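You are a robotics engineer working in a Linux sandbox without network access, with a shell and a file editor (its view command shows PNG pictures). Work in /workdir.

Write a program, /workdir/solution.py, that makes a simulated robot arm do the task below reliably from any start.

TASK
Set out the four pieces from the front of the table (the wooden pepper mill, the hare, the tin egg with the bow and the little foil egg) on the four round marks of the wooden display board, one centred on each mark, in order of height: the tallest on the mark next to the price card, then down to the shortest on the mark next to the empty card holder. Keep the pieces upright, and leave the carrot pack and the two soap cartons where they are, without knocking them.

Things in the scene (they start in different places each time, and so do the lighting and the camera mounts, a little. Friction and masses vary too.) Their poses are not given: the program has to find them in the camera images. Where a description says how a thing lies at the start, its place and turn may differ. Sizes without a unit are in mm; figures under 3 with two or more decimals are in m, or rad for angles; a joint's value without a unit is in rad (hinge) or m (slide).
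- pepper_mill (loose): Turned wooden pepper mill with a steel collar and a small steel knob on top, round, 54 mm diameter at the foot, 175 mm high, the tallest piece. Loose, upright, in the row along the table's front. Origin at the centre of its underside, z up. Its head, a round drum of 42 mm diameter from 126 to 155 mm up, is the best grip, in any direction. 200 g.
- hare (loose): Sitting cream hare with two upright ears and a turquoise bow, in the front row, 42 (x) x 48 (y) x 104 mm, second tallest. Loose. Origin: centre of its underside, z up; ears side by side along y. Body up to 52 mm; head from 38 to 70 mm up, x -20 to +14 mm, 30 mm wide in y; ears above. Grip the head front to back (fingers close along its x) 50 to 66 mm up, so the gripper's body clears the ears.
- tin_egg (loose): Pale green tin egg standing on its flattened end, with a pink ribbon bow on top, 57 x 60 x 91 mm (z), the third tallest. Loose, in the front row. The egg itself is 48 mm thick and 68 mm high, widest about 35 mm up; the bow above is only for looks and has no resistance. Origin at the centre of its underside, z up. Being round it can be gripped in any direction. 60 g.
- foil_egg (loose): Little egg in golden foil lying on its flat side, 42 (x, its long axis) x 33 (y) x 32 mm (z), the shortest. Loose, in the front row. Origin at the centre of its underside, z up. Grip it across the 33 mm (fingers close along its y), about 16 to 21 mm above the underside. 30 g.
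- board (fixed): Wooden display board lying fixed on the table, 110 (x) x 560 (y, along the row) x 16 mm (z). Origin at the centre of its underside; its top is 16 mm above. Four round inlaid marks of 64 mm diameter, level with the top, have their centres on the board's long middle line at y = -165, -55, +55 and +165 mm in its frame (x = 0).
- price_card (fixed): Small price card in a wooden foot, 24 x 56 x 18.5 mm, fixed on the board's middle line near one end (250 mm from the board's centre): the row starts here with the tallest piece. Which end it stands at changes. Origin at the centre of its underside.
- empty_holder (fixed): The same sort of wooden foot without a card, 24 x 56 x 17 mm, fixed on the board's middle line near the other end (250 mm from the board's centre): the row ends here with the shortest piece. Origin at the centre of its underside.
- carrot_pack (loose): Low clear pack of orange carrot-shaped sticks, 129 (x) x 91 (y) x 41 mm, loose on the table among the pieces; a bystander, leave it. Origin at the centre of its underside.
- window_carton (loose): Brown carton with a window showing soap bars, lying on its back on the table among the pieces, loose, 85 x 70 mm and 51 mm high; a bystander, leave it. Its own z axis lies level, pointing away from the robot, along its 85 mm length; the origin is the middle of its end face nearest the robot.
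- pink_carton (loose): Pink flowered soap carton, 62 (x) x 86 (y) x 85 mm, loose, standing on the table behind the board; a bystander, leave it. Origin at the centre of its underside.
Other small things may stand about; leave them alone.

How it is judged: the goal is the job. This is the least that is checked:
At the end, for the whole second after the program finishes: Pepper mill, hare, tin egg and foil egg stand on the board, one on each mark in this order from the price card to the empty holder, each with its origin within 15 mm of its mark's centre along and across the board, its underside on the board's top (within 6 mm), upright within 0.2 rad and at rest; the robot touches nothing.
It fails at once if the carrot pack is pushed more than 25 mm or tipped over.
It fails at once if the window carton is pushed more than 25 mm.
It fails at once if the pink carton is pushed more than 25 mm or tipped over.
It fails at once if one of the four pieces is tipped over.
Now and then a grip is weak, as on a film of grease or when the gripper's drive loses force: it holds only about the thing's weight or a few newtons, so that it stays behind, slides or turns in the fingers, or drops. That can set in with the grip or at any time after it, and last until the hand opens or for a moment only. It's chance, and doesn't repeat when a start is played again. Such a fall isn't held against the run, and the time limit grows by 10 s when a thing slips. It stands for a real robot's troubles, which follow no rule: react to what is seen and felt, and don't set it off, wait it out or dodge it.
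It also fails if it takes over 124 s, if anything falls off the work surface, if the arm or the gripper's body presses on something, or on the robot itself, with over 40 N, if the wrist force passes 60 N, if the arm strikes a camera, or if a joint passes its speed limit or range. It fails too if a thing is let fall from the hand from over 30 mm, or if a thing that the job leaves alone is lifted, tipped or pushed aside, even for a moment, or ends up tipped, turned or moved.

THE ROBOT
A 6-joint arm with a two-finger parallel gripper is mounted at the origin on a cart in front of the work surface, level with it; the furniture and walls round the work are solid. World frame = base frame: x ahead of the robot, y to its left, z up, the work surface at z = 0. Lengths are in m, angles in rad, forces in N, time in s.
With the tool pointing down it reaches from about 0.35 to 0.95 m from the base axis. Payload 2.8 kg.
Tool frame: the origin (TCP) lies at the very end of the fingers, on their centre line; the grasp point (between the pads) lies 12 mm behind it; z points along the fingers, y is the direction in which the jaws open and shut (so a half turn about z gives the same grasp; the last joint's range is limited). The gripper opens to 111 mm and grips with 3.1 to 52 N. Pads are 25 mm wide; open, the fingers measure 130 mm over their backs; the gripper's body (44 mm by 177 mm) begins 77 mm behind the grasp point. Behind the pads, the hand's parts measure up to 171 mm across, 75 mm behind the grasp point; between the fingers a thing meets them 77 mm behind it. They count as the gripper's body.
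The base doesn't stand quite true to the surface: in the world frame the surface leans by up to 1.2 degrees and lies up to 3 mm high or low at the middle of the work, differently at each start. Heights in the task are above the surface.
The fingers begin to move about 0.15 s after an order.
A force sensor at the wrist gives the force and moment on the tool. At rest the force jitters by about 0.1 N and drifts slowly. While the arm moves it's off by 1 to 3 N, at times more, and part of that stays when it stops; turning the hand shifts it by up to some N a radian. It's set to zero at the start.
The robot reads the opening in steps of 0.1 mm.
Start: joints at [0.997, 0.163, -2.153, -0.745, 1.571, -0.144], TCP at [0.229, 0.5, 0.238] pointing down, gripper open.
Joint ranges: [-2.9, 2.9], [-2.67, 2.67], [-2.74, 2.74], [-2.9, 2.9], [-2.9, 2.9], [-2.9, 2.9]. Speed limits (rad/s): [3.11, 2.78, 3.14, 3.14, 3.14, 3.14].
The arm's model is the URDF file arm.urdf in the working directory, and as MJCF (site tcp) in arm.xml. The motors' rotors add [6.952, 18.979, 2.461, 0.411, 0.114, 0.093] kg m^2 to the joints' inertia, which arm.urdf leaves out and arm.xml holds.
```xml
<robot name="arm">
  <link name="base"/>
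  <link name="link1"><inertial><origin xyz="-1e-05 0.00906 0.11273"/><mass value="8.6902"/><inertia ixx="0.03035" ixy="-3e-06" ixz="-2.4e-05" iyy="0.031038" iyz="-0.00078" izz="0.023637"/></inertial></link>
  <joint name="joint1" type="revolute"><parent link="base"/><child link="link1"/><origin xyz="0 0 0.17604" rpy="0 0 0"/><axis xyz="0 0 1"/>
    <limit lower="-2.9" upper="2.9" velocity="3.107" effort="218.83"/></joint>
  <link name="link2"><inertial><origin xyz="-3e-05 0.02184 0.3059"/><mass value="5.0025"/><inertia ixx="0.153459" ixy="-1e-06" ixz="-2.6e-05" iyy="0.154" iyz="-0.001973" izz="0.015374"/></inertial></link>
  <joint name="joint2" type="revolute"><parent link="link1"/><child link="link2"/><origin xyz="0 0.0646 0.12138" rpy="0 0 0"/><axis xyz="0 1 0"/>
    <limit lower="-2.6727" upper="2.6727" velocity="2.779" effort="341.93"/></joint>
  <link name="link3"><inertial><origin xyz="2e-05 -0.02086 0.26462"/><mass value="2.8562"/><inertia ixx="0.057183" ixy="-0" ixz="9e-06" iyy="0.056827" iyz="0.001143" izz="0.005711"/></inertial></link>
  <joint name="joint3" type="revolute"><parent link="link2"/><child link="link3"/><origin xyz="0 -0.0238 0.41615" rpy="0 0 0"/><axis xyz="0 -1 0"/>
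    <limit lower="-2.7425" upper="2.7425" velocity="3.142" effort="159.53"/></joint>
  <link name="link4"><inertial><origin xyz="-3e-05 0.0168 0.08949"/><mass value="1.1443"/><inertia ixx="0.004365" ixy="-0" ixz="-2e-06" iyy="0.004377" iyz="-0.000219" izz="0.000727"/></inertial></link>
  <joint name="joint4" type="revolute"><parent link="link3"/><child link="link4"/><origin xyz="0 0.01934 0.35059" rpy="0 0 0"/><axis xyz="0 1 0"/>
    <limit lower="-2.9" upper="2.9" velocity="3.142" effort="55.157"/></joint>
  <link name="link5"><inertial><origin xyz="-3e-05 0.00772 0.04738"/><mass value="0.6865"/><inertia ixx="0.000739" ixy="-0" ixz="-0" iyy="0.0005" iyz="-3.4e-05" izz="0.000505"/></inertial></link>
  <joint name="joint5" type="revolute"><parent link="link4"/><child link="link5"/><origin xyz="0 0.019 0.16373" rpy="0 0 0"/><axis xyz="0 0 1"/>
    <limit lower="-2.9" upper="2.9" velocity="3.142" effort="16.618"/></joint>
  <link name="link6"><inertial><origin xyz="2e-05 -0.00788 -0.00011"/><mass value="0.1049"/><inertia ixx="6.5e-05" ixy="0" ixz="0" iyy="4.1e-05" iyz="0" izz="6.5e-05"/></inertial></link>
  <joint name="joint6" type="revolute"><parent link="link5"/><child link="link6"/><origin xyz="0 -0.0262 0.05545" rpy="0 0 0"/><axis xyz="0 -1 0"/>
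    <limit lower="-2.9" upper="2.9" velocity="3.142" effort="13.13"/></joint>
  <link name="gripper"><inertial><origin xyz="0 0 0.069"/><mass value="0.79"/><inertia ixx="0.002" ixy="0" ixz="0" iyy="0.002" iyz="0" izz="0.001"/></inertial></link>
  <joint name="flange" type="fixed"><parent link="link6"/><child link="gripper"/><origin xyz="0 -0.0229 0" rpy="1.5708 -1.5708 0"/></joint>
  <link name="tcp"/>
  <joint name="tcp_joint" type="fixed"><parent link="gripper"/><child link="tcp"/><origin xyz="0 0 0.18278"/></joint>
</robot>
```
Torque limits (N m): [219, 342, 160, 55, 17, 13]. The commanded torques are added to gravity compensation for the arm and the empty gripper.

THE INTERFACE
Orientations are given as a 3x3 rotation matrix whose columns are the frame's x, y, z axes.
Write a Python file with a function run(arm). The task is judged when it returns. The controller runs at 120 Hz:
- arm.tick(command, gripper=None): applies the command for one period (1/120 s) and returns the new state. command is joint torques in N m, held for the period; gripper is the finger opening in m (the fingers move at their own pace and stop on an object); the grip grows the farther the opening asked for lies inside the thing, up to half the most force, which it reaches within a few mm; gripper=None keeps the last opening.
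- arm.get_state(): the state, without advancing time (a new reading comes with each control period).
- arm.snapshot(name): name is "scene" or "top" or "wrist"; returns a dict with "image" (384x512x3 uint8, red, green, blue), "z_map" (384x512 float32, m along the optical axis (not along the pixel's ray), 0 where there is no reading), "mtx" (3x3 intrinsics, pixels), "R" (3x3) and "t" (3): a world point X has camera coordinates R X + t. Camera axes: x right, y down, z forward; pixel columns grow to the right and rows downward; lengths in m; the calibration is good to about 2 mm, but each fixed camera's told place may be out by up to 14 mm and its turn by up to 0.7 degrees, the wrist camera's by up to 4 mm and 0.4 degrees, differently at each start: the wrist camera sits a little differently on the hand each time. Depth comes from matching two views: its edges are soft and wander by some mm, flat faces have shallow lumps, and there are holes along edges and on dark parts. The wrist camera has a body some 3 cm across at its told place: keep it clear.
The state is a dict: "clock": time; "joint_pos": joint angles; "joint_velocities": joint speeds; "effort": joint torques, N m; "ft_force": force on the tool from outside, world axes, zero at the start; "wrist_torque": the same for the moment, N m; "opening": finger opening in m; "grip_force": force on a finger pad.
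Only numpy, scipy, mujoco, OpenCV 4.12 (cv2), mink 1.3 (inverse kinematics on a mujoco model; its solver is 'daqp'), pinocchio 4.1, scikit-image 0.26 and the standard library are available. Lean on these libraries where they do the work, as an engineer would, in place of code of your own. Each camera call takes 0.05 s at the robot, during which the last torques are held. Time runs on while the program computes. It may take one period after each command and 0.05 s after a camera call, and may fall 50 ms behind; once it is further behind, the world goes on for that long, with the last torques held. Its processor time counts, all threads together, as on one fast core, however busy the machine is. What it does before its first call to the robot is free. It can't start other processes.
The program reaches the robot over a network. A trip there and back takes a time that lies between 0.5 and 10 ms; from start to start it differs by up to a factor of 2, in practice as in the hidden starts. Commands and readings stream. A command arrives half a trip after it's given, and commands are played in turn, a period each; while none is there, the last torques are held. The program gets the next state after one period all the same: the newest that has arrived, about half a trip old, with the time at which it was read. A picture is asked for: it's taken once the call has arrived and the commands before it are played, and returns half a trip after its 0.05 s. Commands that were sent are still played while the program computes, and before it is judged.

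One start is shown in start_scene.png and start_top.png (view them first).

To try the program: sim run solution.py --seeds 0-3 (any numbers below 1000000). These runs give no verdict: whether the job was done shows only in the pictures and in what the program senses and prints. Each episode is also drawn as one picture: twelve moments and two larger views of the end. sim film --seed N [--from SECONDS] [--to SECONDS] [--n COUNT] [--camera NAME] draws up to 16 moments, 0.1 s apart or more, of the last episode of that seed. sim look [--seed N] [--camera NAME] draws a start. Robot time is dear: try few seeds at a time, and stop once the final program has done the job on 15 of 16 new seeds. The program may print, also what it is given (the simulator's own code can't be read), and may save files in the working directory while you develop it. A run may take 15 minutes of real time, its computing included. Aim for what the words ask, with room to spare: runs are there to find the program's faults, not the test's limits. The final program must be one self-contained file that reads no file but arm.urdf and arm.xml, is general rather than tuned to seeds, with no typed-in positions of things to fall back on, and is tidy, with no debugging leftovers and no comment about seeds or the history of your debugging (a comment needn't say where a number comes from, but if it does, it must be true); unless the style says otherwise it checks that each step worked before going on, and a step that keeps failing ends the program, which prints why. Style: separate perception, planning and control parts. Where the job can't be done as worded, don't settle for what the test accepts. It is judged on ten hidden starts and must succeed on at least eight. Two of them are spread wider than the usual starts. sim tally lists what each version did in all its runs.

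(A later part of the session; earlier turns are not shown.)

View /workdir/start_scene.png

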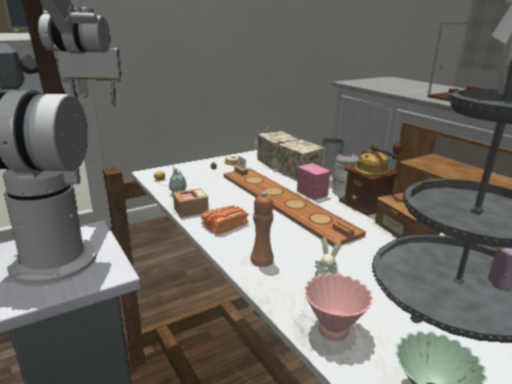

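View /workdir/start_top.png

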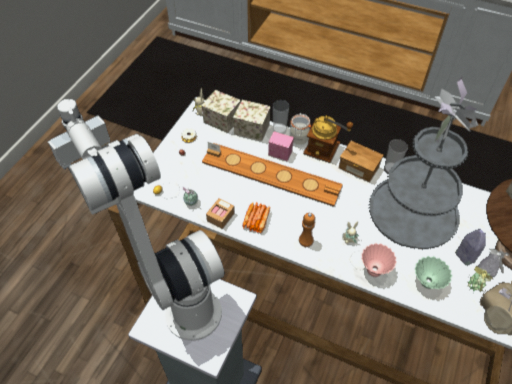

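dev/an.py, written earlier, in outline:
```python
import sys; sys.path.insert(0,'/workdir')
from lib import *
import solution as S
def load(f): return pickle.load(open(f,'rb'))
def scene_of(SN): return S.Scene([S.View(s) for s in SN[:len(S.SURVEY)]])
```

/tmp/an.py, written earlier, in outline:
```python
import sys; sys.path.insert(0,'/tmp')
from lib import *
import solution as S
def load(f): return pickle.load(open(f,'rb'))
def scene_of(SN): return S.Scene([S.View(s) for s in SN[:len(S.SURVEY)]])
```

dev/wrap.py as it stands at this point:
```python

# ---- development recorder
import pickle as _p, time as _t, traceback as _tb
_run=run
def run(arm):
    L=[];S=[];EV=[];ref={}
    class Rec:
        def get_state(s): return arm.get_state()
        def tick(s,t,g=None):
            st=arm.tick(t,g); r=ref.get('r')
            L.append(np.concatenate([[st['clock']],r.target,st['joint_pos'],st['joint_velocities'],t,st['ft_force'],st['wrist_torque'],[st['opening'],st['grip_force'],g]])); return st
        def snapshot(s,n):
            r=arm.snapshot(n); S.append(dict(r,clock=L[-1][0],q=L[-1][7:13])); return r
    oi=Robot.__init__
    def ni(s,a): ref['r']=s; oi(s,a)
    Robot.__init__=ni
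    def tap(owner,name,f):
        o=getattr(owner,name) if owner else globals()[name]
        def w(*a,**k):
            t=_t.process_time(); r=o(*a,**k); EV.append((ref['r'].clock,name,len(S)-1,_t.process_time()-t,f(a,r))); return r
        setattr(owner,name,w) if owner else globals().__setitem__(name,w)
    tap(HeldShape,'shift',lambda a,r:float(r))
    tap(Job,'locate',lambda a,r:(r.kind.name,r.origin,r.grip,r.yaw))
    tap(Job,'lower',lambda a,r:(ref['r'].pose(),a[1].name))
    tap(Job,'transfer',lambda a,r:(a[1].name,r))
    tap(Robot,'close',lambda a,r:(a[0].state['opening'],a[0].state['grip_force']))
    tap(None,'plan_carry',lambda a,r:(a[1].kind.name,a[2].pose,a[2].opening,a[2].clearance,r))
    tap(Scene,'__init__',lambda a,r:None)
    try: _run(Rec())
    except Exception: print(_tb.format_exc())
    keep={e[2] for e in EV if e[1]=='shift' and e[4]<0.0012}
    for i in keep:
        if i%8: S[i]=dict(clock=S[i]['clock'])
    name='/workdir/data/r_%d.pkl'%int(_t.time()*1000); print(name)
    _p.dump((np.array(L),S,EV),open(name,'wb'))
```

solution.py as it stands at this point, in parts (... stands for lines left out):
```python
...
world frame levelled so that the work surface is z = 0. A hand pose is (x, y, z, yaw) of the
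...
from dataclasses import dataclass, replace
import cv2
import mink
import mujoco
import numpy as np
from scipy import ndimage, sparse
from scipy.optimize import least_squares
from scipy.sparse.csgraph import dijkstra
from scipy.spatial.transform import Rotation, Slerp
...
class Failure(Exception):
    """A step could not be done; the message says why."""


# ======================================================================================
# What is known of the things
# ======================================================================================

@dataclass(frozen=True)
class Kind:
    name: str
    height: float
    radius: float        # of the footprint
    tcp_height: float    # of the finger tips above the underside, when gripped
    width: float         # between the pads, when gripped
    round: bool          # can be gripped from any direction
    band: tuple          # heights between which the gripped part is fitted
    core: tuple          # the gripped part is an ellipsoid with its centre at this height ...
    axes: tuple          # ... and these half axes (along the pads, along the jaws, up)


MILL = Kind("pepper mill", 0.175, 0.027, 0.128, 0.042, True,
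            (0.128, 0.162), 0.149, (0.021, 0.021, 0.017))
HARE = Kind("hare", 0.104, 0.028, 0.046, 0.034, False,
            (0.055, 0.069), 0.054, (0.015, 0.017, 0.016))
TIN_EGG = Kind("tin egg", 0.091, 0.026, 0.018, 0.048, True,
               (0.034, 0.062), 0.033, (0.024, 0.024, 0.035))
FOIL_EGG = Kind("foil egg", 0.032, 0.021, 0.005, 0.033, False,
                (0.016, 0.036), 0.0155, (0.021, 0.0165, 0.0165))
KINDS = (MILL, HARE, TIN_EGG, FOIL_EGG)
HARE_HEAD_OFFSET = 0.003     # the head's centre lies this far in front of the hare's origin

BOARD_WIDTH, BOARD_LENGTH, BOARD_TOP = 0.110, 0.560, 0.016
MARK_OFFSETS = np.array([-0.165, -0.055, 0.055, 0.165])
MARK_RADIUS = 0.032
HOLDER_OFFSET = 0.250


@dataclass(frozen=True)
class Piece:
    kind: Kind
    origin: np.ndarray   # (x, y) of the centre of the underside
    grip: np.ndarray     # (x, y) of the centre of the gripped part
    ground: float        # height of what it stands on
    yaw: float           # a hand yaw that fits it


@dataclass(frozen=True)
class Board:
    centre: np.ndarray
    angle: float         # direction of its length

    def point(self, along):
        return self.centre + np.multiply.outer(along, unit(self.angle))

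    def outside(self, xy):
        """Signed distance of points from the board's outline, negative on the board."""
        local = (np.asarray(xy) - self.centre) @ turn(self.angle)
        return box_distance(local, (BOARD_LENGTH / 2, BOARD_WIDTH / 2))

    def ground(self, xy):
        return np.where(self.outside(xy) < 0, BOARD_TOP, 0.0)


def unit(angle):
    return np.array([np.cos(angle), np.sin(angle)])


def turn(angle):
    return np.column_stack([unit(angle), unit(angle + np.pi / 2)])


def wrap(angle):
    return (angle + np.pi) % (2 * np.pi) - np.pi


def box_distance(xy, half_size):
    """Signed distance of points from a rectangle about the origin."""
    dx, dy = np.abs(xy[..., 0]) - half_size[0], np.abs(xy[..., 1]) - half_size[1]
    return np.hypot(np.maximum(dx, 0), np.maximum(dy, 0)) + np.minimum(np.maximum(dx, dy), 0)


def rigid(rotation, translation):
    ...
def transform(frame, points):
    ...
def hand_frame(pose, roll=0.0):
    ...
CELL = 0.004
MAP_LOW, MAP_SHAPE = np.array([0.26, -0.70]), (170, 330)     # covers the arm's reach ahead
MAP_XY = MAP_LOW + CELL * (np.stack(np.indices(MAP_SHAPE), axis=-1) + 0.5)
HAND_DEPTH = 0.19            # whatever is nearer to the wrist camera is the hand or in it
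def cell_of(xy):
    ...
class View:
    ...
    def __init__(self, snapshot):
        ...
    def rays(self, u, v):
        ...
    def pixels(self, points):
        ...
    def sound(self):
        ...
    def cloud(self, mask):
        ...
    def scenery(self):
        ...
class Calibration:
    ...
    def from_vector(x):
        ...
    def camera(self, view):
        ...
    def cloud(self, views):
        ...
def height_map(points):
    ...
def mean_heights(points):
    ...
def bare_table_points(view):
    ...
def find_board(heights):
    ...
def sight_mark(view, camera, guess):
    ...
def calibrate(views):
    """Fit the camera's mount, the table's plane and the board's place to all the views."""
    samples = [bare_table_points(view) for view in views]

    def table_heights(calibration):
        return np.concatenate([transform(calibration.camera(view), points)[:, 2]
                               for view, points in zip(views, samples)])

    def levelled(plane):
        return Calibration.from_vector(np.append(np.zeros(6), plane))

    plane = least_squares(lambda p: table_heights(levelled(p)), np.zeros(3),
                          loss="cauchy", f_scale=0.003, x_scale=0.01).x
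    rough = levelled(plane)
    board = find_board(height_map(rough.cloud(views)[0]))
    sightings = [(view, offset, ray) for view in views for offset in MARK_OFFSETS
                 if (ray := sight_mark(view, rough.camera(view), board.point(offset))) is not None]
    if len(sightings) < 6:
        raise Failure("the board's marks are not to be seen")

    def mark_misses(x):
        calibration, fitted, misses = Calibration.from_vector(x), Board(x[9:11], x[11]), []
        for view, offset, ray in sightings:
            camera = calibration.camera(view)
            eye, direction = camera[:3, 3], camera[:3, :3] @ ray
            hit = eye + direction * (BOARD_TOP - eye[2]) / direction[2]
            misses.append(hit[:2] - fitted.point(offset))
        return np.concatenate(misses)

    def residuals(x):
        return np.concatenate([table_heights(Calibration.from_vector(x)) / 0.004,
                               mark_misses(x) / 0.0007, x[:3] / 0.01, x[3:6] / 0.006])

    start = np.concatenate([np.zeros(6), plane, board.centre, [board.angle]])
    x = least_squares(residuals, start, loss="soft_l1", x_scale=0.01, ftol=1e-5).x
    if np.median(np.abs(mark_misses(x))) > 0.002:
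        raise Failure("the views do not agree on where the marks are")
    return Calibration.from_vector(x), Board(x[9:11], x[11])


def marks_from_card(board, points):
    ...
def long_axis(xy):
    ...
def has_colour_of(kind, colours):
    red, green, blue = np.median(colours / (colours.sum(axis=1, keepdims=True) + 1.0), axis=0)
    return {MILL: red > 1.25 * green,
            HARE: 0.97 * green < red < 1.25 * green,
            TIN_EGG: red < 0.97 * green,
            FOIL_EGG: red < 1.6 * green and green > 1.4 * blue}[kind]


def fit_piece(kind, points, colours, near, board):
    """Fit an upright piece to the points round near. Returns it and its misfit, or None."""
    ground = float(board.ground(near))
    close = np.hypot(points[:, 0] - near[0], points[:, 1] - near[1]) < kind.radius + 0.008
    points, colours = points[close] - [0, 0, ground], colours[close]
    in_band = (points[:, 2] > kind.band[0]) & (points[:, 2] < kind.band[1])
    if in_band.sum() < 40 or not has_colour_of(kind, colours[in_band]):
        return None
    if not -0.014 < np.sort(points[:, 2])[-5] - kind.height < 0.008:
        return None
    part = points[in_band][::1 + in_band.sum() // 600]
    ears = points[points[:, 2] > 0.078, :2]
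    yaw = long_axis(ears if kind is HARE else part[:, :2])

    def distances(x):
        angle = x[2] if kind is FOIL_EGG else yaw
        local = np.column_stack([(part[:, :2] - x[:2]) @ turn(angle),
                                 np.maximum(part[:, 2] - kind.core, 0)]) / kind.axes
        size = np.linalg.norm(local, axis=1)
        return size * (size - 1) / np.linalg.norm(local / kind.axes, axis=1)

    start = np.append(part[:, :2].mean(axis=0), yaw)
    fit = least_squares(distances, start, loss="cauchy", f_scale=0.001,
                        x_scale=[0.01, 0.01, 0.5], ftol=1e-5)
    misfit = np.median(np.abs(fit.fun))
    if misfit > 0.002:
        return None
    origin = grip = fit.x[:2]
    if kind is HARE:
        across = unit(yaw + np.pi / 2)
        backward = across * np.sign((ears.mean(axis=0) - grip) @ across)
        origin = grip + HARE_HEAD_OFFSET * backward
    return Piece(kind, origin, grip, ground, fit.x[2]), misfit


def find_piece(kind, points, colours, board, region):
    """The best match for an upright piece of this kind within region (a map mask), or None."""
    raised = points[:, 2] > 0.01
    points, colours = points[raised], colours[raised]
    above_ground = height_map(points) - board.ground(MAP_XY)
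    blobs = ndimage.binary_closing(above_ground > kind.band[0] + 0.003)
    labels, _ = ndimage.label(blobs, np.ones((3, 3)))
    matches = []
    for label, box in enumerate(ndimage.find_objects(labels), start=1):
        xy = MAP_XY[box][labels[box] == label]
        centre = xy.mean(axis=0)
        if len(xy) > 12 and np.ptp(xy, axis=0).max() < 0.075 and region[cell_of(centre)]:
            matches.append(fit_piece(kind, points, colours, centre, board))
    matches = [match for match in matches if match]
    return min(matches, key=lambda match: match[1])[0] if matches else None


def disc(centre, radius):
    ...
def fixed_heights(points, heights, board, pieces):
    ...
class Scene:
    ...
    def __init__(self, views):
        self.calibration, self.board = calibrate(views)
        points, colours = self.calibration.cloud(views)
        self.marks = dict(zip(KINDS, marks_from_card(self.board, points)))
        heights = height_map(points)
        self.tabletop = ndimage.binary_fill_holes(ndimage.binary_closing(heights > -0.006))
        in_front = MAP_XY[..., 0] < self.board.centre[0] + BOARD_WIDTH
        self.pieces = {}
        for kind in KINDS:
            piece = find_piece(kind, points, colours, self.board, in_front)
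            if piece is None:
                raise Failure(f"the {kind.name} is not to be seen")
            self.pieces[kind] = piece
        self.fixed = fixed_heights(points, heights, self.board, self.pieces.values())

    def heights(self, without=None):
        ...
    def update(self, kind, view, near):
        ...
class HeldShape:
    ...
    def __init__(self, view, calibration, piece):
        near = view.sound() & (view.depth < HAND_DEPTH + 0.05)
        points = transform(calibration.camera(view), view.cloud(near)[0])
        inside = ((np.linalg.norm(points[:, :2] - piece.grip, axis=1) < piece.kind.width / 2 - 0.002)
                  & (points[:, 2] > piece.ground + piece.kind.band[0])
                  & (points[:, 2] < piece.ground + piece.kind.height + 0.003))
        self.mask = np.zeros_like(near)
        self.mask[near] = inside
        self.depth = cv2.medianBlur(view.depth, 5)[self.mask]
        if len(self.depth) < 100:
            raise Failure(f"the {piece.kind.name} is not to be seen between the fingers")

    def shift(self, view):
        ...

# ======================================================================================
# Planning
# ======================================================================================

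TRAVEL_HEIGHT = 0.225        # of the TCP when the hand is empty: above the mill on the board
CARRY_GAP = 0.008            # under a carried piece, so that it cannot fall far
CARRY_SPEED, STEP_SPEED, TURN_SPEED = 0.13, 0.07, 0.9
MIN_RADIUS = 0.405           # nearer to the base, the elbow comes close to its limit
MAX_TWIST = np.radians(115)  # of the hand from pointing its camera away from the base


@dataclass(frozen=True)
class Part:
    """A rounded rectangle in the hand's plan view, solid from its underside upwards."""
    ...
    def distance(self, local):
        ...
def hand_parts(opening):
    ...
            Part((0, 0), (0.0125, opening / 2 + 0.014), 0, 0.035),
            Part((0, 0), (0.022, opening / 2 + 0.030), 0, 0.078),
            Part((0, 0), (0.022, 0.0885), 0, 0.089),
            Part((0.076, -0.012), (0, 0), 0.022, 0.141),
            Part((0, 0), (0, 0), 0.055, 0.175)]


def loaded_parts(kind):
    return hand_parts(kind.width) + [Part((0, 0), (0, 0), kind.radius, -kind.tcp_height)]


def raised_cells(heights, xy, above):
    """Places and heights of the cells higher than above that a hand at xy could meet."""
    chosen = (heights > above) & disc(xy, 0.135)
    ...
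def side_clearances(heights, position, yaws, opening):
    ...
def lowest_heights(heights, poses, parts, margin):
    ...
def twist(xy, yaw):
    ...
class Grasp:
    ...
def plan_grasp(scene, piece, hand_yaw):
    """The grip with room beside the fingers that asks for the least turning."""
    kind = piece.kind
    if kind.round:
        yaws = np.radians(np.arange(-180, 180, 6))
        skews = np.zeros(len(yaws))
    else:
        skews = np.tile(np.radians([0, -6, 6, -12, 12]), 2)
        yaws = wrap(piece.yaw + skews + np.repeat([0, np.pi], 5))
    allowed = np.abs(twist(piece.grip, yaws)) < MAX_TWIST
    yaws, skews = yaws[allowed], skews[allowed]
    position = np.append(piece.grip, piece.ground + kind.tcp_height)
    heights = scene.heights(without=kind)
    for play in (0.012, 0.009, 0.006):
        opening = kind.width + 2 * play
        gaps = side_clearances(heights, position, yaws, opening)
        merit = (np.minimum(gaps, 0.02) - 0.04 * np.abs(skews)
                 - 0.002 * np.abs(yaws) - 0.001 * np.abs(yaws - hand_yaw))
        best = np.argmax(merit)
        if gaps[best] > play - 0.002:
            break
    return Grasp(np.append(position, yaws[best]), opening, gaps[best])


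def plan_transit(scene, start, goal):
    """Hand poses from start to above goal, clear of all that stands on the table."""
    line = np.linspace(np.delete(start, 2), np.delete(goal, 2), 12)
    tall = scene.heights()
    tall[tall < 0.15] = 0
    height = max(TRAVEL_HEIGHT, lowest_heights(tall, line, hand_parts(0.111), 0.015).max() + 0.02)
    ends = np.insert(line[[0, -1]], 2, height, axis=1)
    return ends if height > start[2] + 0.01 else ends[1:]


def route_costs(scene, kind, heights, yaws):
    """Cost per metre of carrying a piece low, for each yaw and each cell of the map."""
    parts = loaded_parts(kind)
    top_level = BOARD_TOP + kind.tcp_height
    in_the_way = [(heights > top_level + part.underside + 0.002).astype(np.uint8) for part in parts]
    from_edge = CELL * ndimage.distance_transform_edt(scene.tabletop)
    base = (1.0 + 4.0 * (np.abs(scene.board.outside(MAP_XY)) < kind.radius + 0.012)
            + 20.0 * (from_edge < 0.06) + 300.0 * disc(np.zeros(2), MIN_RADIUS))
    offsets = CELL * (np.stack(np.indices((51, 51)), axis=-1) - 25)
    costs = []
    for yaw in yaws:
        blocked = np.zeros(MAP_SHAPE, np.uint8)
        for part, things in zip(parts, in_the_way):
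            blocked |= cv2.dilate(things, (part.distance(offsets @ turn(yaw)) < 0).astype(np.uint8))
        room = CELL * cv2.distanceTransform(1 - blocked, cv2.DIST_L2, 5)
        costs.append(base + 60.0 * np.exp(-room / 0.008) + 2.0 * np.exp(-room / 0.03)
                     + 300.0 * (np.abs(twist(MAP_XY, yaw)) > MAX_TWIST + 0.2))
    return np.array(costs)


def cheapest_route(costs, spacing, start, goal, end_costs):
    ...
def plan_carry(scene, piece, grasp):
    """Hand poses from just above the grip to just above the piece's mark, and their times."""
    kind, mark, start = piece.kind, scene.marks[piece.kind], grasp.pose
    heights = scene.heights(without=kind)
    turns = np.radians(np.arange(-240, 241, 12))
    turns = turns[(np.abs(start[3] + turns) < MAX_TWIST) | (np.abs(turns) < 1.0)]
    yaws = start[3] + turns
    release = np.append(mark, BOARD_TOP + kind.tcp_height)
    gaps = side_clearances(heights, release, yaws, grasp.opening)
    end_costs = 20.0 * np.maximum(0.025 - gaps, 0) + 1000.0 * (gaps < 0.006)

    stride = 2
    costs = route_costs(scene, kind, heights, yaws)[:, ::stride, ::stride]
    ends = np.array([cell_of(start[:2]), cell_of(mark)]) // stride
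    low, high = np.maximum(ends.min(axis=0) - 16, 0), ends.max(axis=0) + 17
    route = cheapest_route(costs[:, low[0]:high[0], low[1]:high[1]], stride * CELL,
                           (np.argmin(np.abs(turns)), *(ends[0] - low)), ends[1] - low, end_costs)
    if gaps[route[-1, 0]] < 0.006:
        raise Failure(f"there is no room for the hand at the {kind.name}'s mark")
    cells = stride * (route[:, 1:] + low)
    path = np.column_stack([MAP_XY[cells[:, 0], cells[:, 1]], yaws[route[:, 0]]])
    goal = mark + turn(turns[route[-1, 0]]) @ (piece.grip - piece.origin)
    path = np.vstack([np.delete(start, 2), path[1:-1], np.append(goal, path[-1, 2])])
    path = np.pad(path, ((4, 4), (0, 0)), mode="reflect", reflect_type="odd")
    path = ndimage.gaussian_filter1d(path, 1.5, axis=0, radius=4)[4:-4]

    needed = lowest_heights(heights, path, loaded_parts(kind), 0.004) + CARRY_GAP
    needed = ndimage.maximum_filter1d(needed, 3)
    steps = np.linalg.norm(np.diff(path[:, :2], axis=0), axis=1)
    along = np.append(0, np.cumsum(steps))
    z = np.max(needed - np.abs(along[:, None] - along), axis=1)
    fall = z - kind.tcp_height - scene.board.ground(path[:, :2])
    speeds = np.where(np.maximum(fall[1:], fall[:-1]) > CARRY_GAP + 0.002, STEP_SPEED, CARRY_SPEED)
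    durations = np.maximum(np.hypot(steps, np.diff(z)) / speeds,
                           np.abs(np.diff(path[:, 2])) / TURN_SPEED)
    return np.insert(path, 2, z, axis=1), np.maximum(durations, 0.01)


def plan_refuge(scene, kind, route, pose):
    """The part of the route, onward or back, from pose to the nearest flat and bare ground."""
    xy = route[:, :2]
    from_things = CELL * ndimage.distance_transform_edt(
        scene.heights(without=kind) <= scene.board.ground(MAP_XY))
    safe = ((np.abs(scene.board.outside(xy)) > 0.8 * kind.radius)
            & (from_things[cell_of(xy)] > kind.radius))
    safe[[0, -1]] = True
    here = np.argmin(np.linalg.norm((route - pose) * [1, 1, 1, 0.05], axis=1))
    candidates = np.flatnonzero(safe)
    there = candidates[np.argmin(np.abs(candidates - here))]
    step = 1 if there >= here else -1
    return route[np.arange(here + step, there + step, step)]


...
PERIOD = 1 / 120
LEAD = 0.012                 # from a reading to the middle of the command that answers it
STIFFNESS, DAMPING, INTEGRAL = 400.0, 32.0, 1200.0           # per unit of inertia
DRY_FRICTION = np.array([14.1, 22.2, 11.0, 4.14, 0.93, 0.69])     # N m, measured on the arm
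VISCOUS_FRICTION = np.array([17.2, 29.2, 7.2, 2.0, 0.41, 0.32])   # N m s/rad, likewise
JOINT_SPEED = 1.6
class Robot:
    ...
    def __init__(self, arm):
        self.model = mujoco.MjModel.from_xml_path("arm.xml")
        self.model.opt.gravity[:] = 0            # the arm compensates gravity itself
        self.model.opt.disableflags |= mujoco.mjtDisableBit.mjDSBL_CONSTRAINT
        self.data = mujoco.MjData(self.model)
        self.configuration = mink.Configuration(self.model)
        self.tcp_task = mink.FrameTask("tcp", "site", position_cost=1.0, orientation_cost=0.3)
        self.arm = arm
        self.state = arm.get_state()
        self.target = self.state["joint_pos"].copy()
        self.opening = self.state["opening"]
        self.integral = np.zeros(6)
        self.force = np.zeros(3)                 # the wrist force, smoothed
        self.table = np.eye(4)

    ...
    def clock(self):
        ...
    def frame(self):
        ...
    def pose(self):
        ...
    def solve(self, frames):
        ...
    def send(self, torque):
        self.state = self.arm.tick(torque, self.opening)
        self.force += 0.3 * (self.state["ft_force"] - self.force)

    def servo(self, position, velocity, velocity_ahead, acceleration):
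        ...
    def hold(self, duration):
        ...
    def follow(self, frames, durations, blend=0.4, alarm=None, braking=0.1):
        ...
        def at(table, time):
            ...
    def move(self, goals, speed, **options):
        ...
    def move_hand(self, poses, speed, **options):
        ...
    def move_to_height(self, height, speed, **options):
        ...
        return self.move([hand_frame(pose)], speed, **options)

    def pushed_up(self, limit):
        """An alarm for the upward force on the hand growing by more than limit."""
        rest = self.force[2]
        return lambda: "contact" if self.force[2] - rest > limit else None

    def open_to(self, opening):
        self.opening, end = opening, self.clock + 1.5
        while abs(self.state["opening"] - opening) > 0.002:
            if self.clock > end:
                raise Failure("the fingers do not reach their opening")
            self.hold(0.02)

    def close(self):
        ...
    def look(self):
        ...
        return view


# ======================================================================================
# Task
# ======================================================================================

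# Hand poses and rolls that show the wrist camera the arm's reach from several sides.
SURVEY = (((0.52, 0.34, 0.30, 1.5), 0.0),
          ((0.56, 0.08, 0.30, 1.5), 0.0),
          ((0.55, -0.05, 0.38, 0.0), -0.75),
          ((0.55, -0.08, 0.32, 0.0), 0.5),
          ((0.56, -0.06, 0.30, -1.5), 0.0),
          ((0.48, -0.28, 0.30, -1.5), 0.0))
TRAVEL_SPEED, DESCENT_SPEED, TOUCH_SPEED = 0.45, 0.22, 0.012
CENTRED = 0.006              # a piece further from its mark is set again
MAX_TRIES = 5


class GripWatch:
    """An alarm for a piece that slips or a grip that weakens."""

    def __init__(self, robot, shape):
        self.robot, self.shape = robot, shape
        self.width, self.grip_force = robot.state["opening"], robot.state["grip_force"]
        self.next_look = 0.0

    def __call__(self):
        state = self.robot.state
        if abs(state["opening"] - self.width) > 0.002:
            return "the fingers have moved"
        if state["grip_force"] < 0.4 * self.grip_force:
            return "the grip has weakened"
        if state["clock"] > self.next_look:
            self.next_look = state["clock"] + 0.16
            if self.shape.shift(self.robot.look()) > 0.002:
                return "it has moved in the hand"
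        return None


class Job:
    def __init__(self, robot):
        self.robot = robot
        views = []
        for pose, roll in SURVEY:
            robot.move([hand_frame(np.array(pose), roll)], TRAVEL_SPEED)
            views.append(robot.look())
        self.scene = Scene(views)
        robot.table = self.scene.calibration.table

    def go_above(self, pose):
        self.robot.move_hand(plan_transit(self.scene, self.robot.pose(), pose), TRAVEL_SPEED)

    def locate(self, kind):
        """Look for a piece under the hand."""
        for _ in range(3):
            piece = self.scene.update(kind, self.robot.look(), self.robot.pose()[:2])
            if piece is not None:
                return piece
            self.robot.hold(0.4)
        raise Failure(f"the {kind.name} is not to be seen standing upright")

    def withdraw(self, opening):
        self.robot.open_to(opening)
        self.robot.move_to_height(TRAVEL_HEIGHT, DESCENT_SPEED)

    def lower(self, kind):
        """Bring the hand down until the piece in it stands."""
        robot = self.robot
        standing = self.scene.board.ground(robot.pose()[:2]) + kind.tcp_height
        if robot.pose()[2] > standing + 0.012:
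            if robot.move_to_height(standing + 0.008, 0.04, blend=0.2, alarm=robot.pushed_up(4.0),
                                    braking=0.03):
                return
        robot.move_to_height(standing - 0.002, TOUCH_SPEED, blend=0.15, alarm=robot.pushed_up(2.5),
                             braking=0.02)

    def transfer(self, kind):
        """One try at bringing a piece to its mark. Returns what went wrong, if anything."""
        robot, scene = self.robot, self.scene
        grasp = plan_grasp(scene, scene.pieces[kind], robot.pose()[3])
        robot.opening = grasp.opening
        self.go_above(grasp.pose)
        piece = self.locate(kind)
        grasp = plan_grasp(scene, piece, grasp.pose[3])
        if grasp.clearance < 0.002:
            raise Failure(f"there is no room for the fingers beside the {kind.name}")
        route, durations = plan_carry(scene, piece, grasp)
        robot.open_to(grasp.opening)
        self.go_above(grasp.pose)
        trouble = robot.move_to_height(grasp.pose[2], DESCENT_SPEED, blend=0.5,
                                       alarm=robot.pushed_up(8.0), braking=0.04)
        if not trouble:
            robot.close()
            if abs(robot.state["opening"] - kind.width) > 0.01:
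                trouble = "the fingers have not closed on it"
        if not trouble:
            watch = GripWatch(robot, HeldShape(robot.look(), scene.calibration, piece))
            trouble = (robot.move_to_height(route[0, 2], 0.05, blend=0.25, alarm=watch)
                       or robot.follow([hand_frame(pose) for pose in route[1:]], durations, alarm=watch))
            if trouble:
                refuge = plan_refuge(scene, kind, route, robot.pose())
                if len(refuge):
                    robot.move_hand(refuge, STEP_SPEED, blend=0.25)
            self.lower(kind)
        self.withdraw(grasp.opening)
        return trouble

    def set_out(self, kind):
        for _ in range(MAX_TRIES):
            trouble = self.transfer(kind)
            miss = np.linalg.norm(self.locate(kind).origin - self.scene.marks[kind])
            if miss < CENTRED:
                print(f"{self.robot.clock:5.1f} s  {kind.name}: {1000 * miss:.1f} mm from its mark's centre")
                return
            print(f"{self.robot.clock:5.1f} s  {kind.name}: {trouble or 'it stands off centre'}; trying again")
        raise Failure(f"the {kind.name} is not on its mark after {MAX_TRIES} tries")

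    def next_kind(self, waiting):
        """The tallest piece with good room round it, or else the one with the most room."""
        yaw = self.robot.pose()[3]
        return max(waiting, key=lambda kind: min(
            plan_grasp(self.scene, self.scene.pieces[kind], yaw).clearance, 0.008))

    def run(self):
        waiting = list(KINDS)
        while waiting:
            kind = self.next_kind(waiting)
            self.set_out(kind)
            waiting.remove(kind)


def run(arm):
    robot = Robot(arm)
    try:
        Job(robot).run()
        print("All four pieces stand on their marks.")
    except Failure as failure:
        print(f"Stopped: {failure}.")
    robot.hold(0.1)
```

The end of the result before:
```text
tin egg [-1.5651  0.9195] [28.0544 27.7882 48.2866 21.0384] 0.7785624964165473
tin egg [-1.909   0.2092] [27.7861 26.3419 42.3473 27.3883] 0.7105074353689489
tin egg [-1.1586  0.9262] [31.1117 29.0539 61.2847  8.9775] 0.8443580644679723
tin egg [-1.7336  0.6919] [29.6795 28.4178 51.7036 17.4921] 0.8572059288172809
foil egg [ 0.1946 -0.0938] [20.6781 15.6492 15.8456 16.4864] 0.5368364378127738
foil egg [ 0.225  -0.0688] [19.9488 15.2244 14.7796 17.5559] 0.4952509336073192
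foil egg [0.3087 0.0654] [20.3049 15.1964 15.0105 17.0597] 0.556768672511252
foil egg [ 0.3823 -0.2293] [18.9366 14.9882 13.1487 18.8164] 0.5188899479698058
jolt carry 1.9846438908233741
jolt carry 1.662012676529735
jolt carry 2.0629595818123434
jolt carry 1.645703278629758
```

```bash
cd /workdir; python - <<'E'
s=open('solution.py').read()
def rep(a,b):
    global s
    assert s.count(a)==1,(s.count(a),a)
    s=s.replace(a,b)
rep("(0.034, 0.062), 0.033, (0.024, 0.024, 0.035))","(0.034, 0.062), 0.026, (0.026, 0.026, 0.043))")
rep("(0.016, 0.036), 0.0155, (0.021, 0.0165, 0.0165))","(0.016, 0.036), 0.017, (0.0205, 0.0155, 0.015))")
rep('''    axes: tuple          # ... and these half axes (along the pads, along the jaws, up)
''','''    axes: tuple          # ... and these half axes (along the pads, along the jaws, up)
''')
rep('''    core: tuple          # the gripped part is an ellipsoid with its centre at this height ...
''','''    core: float          # there it looks like an ellipsoid with its centre at this height ...
''')
rep('''    return {MILL: red > 1.25 * green,
            HARE: 0.97 * green < red < 1.25 * green,
            TIN_EGG: red < 0.97 * green,
            FOIL_EGG: red < 1.6 * green and green > 1.4 * blue}[kind]''',
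'''    return {MILL: red > 1.1 * green,
            HARE: 0.9 * green < red < 1.35 * green,
            TIN_EGG: red < 1.03 * green,
            FOIL_EGG: red < 1.6 * green and green > 1.25 * blue}[kind]''')
rep('''    close = np.hypot(points[:, 0] - near[0], points[:, 1] - near[1]) < kind.radius + 0.008
    points, colours = points[close] - [0, 0, ground], colours[close]
''','''    away = np.hypot(points[:, 0] - near[0], points[:, 1] - near[1])
    close = away < kind.radius + 0.005
    points, colours, away = points[close] - [0, 0, ground], colours[close], away[close]
''')
rep('''    if not -0.014 < np.sort(points[:, 2])[-5] - kind.height < 0.008:
        return None
''','''    tops = np.sort(points[away < kind.radius, 2])[-5:]
    if len(tops) < 5 or not -0.014 < tops[0] - kind.height < 0.008:
        return None
''')
rep("    if misfit > 0.002:","    if misfit > 0.0022:")
rep('''    blobs = ndimage.binary_closing(above_ground > kind.band[0] + 0.003)
    labels, _ = ndimage.label(blobs, np.ones((3, 3)))
    matches = []
    for label, box in enumerate(ndimage.find_objects(labels), start=1):
        xy = MAP_XY[box][labels[box] == label]
        centre = xy.mean(axis=0)
        if len(xy) > 12 and np.ptp(xy, axis=0).max() < 0.075 and region[cell_of(centre)]:
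            matches.append(fit_piece(kind, points, colours, centre, board))
''','''    matches = []
    # The higher of the two slices parts a piece from a neighbour that stands very close.
    for level in (kind.band[0] + 0.003, kind.band[1] - 0.008):
        labels, _ = ndimage.label(above_ground > level, np.ones((3, 3)))
        for label, box in enumerate(ndimage.find_objects(labels), start=1):
            xy = MAP_XY[box][labels[box] == label]
            centre = xy.mean(axis=0)
            if len(xy) > 12 and np.ptp(xy, axis=0).max() < 0.075 and region[cell_of(centre)]:
                matches.append(fit_piece(kind, points, colours, centre, board))
''')
rep("len(sightings) < 6","len(sightings) < 5")
rep('''        inside = ((np.linalg.norm(points[:, :2] - piece.grip, axis=1) < piece.kind.width / 2 - 0.002)
''','''        inside = ((np.linalg.norm(points[:, :2] - piece.grip, axis=1) < min(piece.kind.axes[:2]) - 0.002)
''')
# grasps
rep('''    width: float         # between the pads, when gripped
    round: bool          # can be gripped from any direction
''','''    width: float         # between the pads, when gripped
    cross_width: float   # the same when gripped crosswise; equal to width if it is round
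''')
rep("0.128, 0.042, True,","0.128, 0.042, 0.042,");rep("0.046, 0.034, False,","0.046, 0.034, 0.030,")
rep("0.018, 0.048, True,","0.018, 0.048, 0.048,");rep("0.005, 0.033, False,","0.005, 0.033, 0.042,")
rep('''def loaded_parts(kind):
    return hand_parts(kind.width) + [''','''def loaded_parts(kind, width):
    return hand_parts(width) + [''')
a=s.index("@dataclass(frozen=True)\nclass Grasp"); b=s.index("def plan_transit")
s=s[:a]+'''@dataclass(frozen=True)
class Grasp:
    pose: np.ndarray
    width: float         # of the piece between the pads
    opening: float       # of the fingers on the way down
    clearance: float


def best_grasp(heights, position, yaws, penalties, width):
    """The best of the yaws, with the fingers opened less wide if room is short."""
    allowed = np.abs(twist(position, yaws)) < MAX_TWIST
    yaws, penalties = yaws[allowed], penalties[allowed]
    for play in (0.012, 0.009, 0.006):
        gaps = side_clearances(heights, position, yaws, width + 2 * play)
        best = np.argmax(np.minimum(gaps, 0.02) - penalties)
        if gaps[best] > play - 0.002:
            break
    return Grasp(np.append(position, yaws[best]), width, width + 2 * play, gaps[best])


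def plan_grasp(scene, piece, hand_yaw):
    """The grip with room beside the fingers that asks for the least turning."""
    kind, heights = piece.kind, scene.heights(without=piece.kind)
    position = np.append(piece.grip, piece.ground + kind.tcp_height)

    def best(yaws, skews, width):
        penalties = 0.04 * np.abs(skews) + 0.002 * np.abs(yaws) + 0.001 * np.abs(yaws - hand_yaw)
        return best_grasp(heights, position, yaws, penalties, width)

    if kind.width == kind.cross_width:
        return best(np.radians(np.arange(-180, 180, 6)), 0.0, kind.width)
    skews = np.tile(np.radians([0, -6, 6, -12, 12]), 2)
    yaws = piece.yaw + skews + np.repeat([0, np.pi], 5)
    grasp = best(wrap(yaws), skews, kind.width)
    if grasp.clearance >= MIN_CLEARANCE:
        return grasp
    return best(wrap(yaws + np.pi / 2), skews, kind.cross_width)


'''+s[b:]
rep("def route_costs(scene, kind, heights, yaws):","def route_costs(scene, kind, parts, heights, yaws):")
rep('''    parts = loaded_parts(kind)
    top_level''','''    top_level''')
rep('''            + 20.0 * (from_edge < 0.06) + 300.0 * disc(np.zeros(2), MIN_RADIUS))
''','''            + 20.0 * (from_edge < 0.06) + 300.0 * disc(np.zeros(2), MIN_RADIUS)
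            + 4.0 * (scene.board.behind(MAP_XY) > BOARD_WIDTH / 4))
''')
rep('''    def ground(self, xy):
''','''    def behind(self, xy):
        """How far points lie behind the board's middle line, seen from the robot."""
        across = unit(self.angle + np.pi / 2)
        return (np.asarray(xy) - self.centre) @ across * np.sign(across[0])

    def ground(self, xy):
''')
rep("in_front = MAP_XY[..., 0] < self.board.centre[0] + BOARD_WIDTH","in_front = self.board.behind(MAP_XY) < BOARD_WIDTH")
rep('''    heights = scene.heights(without=kind)
    turns =''','''    heights, parts = scene.heights(without=kind), loaded_parts(kind, grasp.width)
    turns =''')
rep("route_costs(scene, kind, heights, yaws)[","route_costs(scene, kind, parts, heights, yaws)[")
rep("lowest_heights(heights, path, loaded_parts(kind), 0.004)","lowest_heights(heights, path, parts, 0.004)")
rep("CARRY_SPEED, STEP_SPEED, TURN_SPEED = 0.13, 0.07, 0.9\n","CARRY_SPEED, STEP_SPEED, TURN_SPEED = 0.11, 0.07, 0.9\nMIN_CLEARANCE = 0.003        # beside the open fingers\n")
rep('''    """The part of the route, onward or back, from pose to the nearest flat and bare ground."""''',
    '''    """Pose, and the route from there, onward or back, to the nearest flat and bare ground."""''')
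rep('''    safe = ((np.abs(scene.board.outside(xy)) > 0.8 * kind.radius)
            & (from_things[cell_of(xy)] > kind.radius))
''','''    outside = scene.board.outside(xy)
    safe = (((outside > kind.radius) | (outside < -0.6 * kind.radius))
            & (from_things[cell_of(xy)] > kind.radius))
''')
rep("    return route[np.arange(here + step, there + step, step)]","    return np.vstack([pose, route[np.arange(here + step, there + step, step)]])")
# control
rep('''        self.force = np.zeros(3)                 # the wrist force, smoothed
''','''        self.force = np.zeros(3)                 # the wrist force, smoothed
        self.slow_force = np.zeros(3)            # the same, smoothed much more
''')
rep('''        self.force += 0.3 * (self.state["ft_force"] - self.force)
''','''        self.force += 0.3 * (self.state["ft_force"] - self.force)
        self.slow_force += 0.04 * (self.state["ft_force"] - self.slow_force)
''')
rep('''    def open_to(self''','''    def jolted(self):
        """An alarm for a sudden force on the hand from any side."""
        return "contact" if np.linalg.norm(self.force - self.slow_force) > 5.0 else None

    def open_to(self''')
a=s.index("# Hand poses and rolls that show")
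s=s[:a]+'''# Hand poses and rolls that show the wrist camera the arm's reach from several sides.
SURVEY = (((0.52, 0.35, 0.30, 1.5), 0.15),
          ((0.56, 0.08, 0.30, 1.5), 0.0),
          ((0.55, -0.05, 0.38, 0.0), -0.75),
          ((0.55, -0.08, 0.32, 0.0), 0.5),
          ((0.56, -0.06, 0.30, -1.5), 0.0),
          ((0.48, -0.31, 0.30, -1.5), -0.3))
TRAVEL_SPEED, DESCENT_SPEED, TOUCH_SPEED = 0.45, 0.22, 0.012
FIRM_GRIP = 15.0             # N on a pad; a sound grip gives 26
CENTRED = 0.006              # a piece further from its mark is set again
MAX_TRIES = 5


class GripWatch:
    """An alarm for a piece that slips or a grip that weakens."""

    def __init__(self, robot, shape):
        self.robot, self.shape = robot, shape
        self.width = robot.state["opening"]
        self.next_look = 0.0
        self.last_sound = robot.pose()           # where the last picture showed it unmoved
        self.onset = None                        # about where the trouble began

    def felt(self):
        if abs(self.robot.state["opening"] - self.width) > 0.002:
            return "it has slipped between the fingers"
        if self.robot.state["grip_force"] < FIRM_GRIP:
            return "the grip is weak"
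        return self.robot.jolted()

    def __call__(self):
        robot = self.robot
        if trouble := self.felt():
            self.onset = robot.pose()
            return trouble
        if robot.clock > self.next_look:
            self.next_look, pose = robot.clock + 0.125, robot.pose()
            if self.shape.shift(robot.look()) > 0.002:
                self.onset = (self.last_sound + pose) / 2
                return "it has moved in the hand"
            self.last_sound = pose
        return None


class Job:
    def __init__(self, robot):
        self.robot = robot
        views = []
        for pose, roll in SURVEY:
            robot.move([hand_frame(np.array(pose), roll)], TRAVEL_SPEED)
            views.append(robot.look())
        self.scene = Scene(views)
        robot.table = self.scene.calibration.table

    def say(self, text):
        print(f"{self.robot.clock:5.1f} s  {text}")

    def miss(self, piece):
        return np.linalg.norm(piece.origin - self.scene.marks[piece.kind])

    def go_above(self, pose):
        self.robot.move_hand(plan_transit(self.scene, self.robot.pose(), pose), TRAVEL_SPEED)

    def locate(self, kind):
        """Find a piece under the hand; if it is not seen, let it settle and look from elsewhere."""
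        centre = self.robot.pose()
        turned = centre - [0, 0, 0, np.copysign(np.pi / 2, twist(centre, centre[3]))]
        for pose in (None, centre + [0, 0, 0.04, 0], turned + [0, 0, 0.04, 0]):
            if pose is not None:
                self.robot.move_hand([pose], TRAVEL_SPEED)
            piece = self.scene.update(kind, self.robot.look(), centre[:2])
            if piece is not None:
                return piece
        raise Failure(f"the {kind.name} is not to be seen standing upright")

    def approach(self, kind):
        """Go above a piece and take a close look at it."""
        grasp = plan_grasp(self.scene, self.scene.pieces[kind], self.robot.pose()[3])
        self.robot.opening = grasp.opening
        self.go_above(grasp.pose)
        return self.locate(kind)

    def grip(self, grasp):
        """Come down and close the fingers. Returns what went wrong, if anything."""
        robot = self.robot
        robot.opening = grasp.opening
        self.go_above(grasp.pose)
        robot.open_to(grasp.opening)
        if robot.move_to_height(grasp.pose[2], DESCENT_SPEED, blend=0.5,
                                alarm=robot.pushed_up(8.0), braking=0.04):
            return "the hand met something on the way down"
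        robot.close()
        if abs(robot.state["opening"] - grasp.width) > 0.01:
            return "the fingers have not closed on it"
        return None

    def carry(self, piece, grasp, route, durations):
        """Carry a gripped piece along its route and stand it down; on trouble, do so at once."""
        robot = self.robot
        watch = GripWatch(robot, HeldShape(robot.look(), self.scene.calibration, piece))
        trouble = robot.move_to_height(route[0, 2], 0.05, blend=0.25, alarm=watch)
        if not trouble:
            trouble = robot.follow([hand_frame(pose) for pose in route[1:]], durations, alarm=watch)
            if trouble and robot.state["opening"] > grasp.width / 2:
                # A piece that slid to the ground has been dragged over; going back rights it.
                refuge = plan_refuge(self.scene, piece.kind, route, watch.onset)
                refuge[:, 2] = np.maximum(refuge[:, 2], robot.pose()[2])
                robot.move_hand(refuge, STEP_SPEED, blend=0.2, alarm=robot.jolted, braking=0.04)
        if robot.state["opening"] > grasp.width / 2:
            self.lower(piece.kind)
        return trouble

    def lower(self, kind):
        """Bring the hand down until the piece in it stands."""
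        robot = self.robot
        standing = self.scene.board.ground(robot.pose()[:2]) + kind.tcp_height
        if robot.pose()[2] > standing + 0.012:
            if robot.move_to_height(standing + 0.008, 0.025, blend=0.2, alarm=robot.pushed_up(3.0),
                                    braking=0.02):
                return
        robot.move_to_height(standing - 0.002, TOUCH_SPEED, blend=0.15, alarm=robot.pushed_up(2.5),
                             braking=0.02)

    def transfer(self, piece):
        """One try at bringing a piece to its mark. Returns what went wrong, if anything."""
        grasp = plan_grasp(self.scene, piece, self.robot.pose()[3])
        if grasp.clearance < MIN_CLEARANCE:
            raise Failure(f"there is no room for the fingers beside the {piece.kind.name}")
        route, durations = plan_carry(self.scene, piece, grasp)
        trouble = self.grip(grasp) or self.carry(piece, grasp, route, durations)
        self.robot.open_to(grasp.opening)
        self.robot.move_to_height(TRAVEL_HEIGHT, DESCENT_SPEED)
        return trouble

    def set_out(self, kind):
        piece, tries = self.approach(kind), 0
        while self.miss(piece) > CENTRED:
            if tries == MAX_TRIES:
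                raise Failure(f"the {kind.name} is not on its mark after {tries} tries")
            tries += 1
            if trouble := self.transfer(piece):
                self.say(f"{kind.name}: {trouble}")
            piece = self.locate(kind)
        self.say(f"{kind.name}: {1000 * self.miss(piece):.1f} mm from its mark's centre")

    def next_kind(self, waiting):
        """The tallest piece with good room round it, or else the one with the most room."""
        def room(kind):
            grasp = plan_grasp(self.scene, self.scene.pieces[kind], self.robot.pose()[3])
            return grasp.width == kind.width, min(grasp.clearance, 0.006)
        return max(waiting, key=room)

    def review(self):
        """Look at the whole board. Returns the kinds not seen standing on their marks."""
        self.robot.opening = MAX_OPENING
        self.robot.move_hand([np.append(self.scene.board.centre - [0.04, 0], [0.3, 0.0])], TRAVEL_SPEED)
        view = self.robot.look()
        pieces = {kind: self.scene.update(kind, view, self.scene.marks[kind]) for kind in KINDS}
        return [kind for kind, piece in pieces.items() if piece is None or self.miss(piece) > CENTRED]

    def run(self):
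        waiting = list(KINDS)
        while waiting:
            kind = self.next_kind(waiting)
            self.set_out(kind)
            waiting.remove(kind)
        for kind in self.review():
            self.say(f"{kind.name}: in doubt at the last check")
            self.set_out(kind)


def run(arm):
    robot = Robot(arm)
    try:
        Job(robot).run()
        print("All four pieces stand on their marks.")
    except Failure as failure:
        print(f"Stopped: {failure}.")
    robot.hold(0.1)
'''
rep("hand_parts(0.111)","hand_parts(MAX_OPENING)")
rep("MIN_CLEARANCE = 0.003 ","MAX_OPENING = 0.111\nMIN_CLEARANCE = 0.003 ")
open('solution.py','w').write(s)
w=open('dev/wrap.py').read()
w=w.replace("lambda a,r:(a[1].name,r))","lambda a,r:(a[1].kind.name,r))").replace("ref['r'].pose(),a[1].name","ref['r'].pose(),a[1].name")
w=w.replace("st=arm.tick(t,g); r=ref.get('r')","r=ref.get('r'); st=FAULT(arm,t,g,r,EV) if 'FAULT' in globals() else arm.tick(t,g)")
w=w.replace("def get_state(s): return arm.get_state()","def get_state(s): return SPOOF(arm.get_state()) if 'SPOOF' in globals() else arm.get_state()")
open('dev/wrap.py','w').write(w)
E
cat > dev/v9.py <<'E'
from an import *
import time
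for f in sorted(glob.glob('data/r_*')):
    L,SN,EV=load(f); t=time.process_time(); sc=scene_of(SN); print(f,round(time.process_time()-t,2)); first=dict(sc.pieces); seen=set()
    for e in EV:
        if e[1]=='locate':
            k=[k for k in S.KINDS if k.name==e[4][0]][0]; p=sc.update(k,S.View(SN[e[2]]),e[4][1])
            if k not in seen: print('  ',k.name,(p.origin-first[k].origin)*1e3,'dyaw',round(np.degrees(S.wrap(2*(p.yaw-first[k].yaw))/2),1),end=''); g=S.plan_grasp(sc,p,0); r=S.plan_carry(sc,p,g); print(' T %.1f xmax %.2f'%(r[1].sum(),r[0][:,0].max()),end='')
            else: print(' miss',(p.origin-sc.marks[k])*1e3)
            seen.add(k)
E
python dev/v9.py
```

```text
data/r_1799215952266.pkl 2.07
   pepper mill [-0.8531 -0.1563] dyaw 3.2 T 2.3 xmax 0.61 miss [-183.3242   62.1865]
 miss [-183.2973   62.142 ]
 miss [0.2317 0.1851]
   hare [-0.7379 -0.7635] dyaw -1.3 T 4.4 xmax 0.62 miss [0.174 0.032]
   tin egg [-1.0166 -0.788 ] dyaw -81.0 T 2.7 xmax 0.64 miss [-0.1548  1.024 ]
   foil egg [-0.1875  0.4866] dyaw 7.2 T 4.1 xmax 0.65data/r_1799216192237.pkl 2.24
   pepper mill [-0.0392  0.2772] dyaw 11.7 T 1.5 xmax 0.62 miss [ 0.1367 -0.0317]
   hare [-0.0482  0.4201] dyaw -3.0 T 2.1 xmax 0.64 miss [ 0.3386 -0.7075]
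   tin egg [0.1015 0.0537] dyaw -9.9 T 2.6 xmax 0.65 miss [ 0.0597 -0.5082]
   foil egg [0.4225 0.4219] dyaw 5.9 T 5.0 xmax 0.66 miss [ 0.2434 -0.1367]
data/r_1799216233736.pkl 2.53
   pepper mill [-0.1045 -0.0713] dyaw 7.4 T 2.7 xmax 0.61 miss [-0.155  -0.5669]
   hare [-0.0987  0.2297] dyaw 0.4 T 4.9 xmax 0.62 miss [0.3023 0.3578]
   tin egg [-0.1151 -0.598 ] dyaw -12.2 T 4.4 xmax 0.62 miss [-0.5417  0.3365]
   foil egg [0.1058 0.6333] dyaw -14.7 T 3.2 xmax 0.63 miss [0.0781 0.4476]
data/r_1799216298152.pkl 2.02
   pepper mill [-0.5757  0.4954] dyaw -16.7 T 4.5 xmax 0.62 miss [-0.1855  0.7515]
   hare [-0.6774 -1.1739] dyaw -3.7 T 6.6 xmax 0.62 miss [ 0.5038 -0.2915]
   tin egg [-0.5393  1.3278] dyaw -14.2 T 5.0 xmax 0.63 miss [-0.2989  0.7583]
   foil egg [-0.2167 -0.1191] dyaw 1.2 T 8.5 xmax 0.63 miss [-0.3784  0.2075]
data/r_1799216304945.pkl 2.44
   pepper mill [-0.0688 -0.0442] dyaw -12.7 T 2.3 xmax 0.63 miss [-0.4471 -0.1942]
   tin egg [ 0.1512 -0.3527] dyaw -9.4 T 1.7 xmax 0.59 miss [-0.9928 -0.2593]
   foil egg [ 0.3705 -0.6673] dyaw 4.5 T 9.8 xmax 0.58 miss [ 0.6038 -0.1144]
   hare [-0.6845 -1.1014] dyaw -5.3 T 5.3 xmax 0.61 miss [0.5508 0.4421]
```

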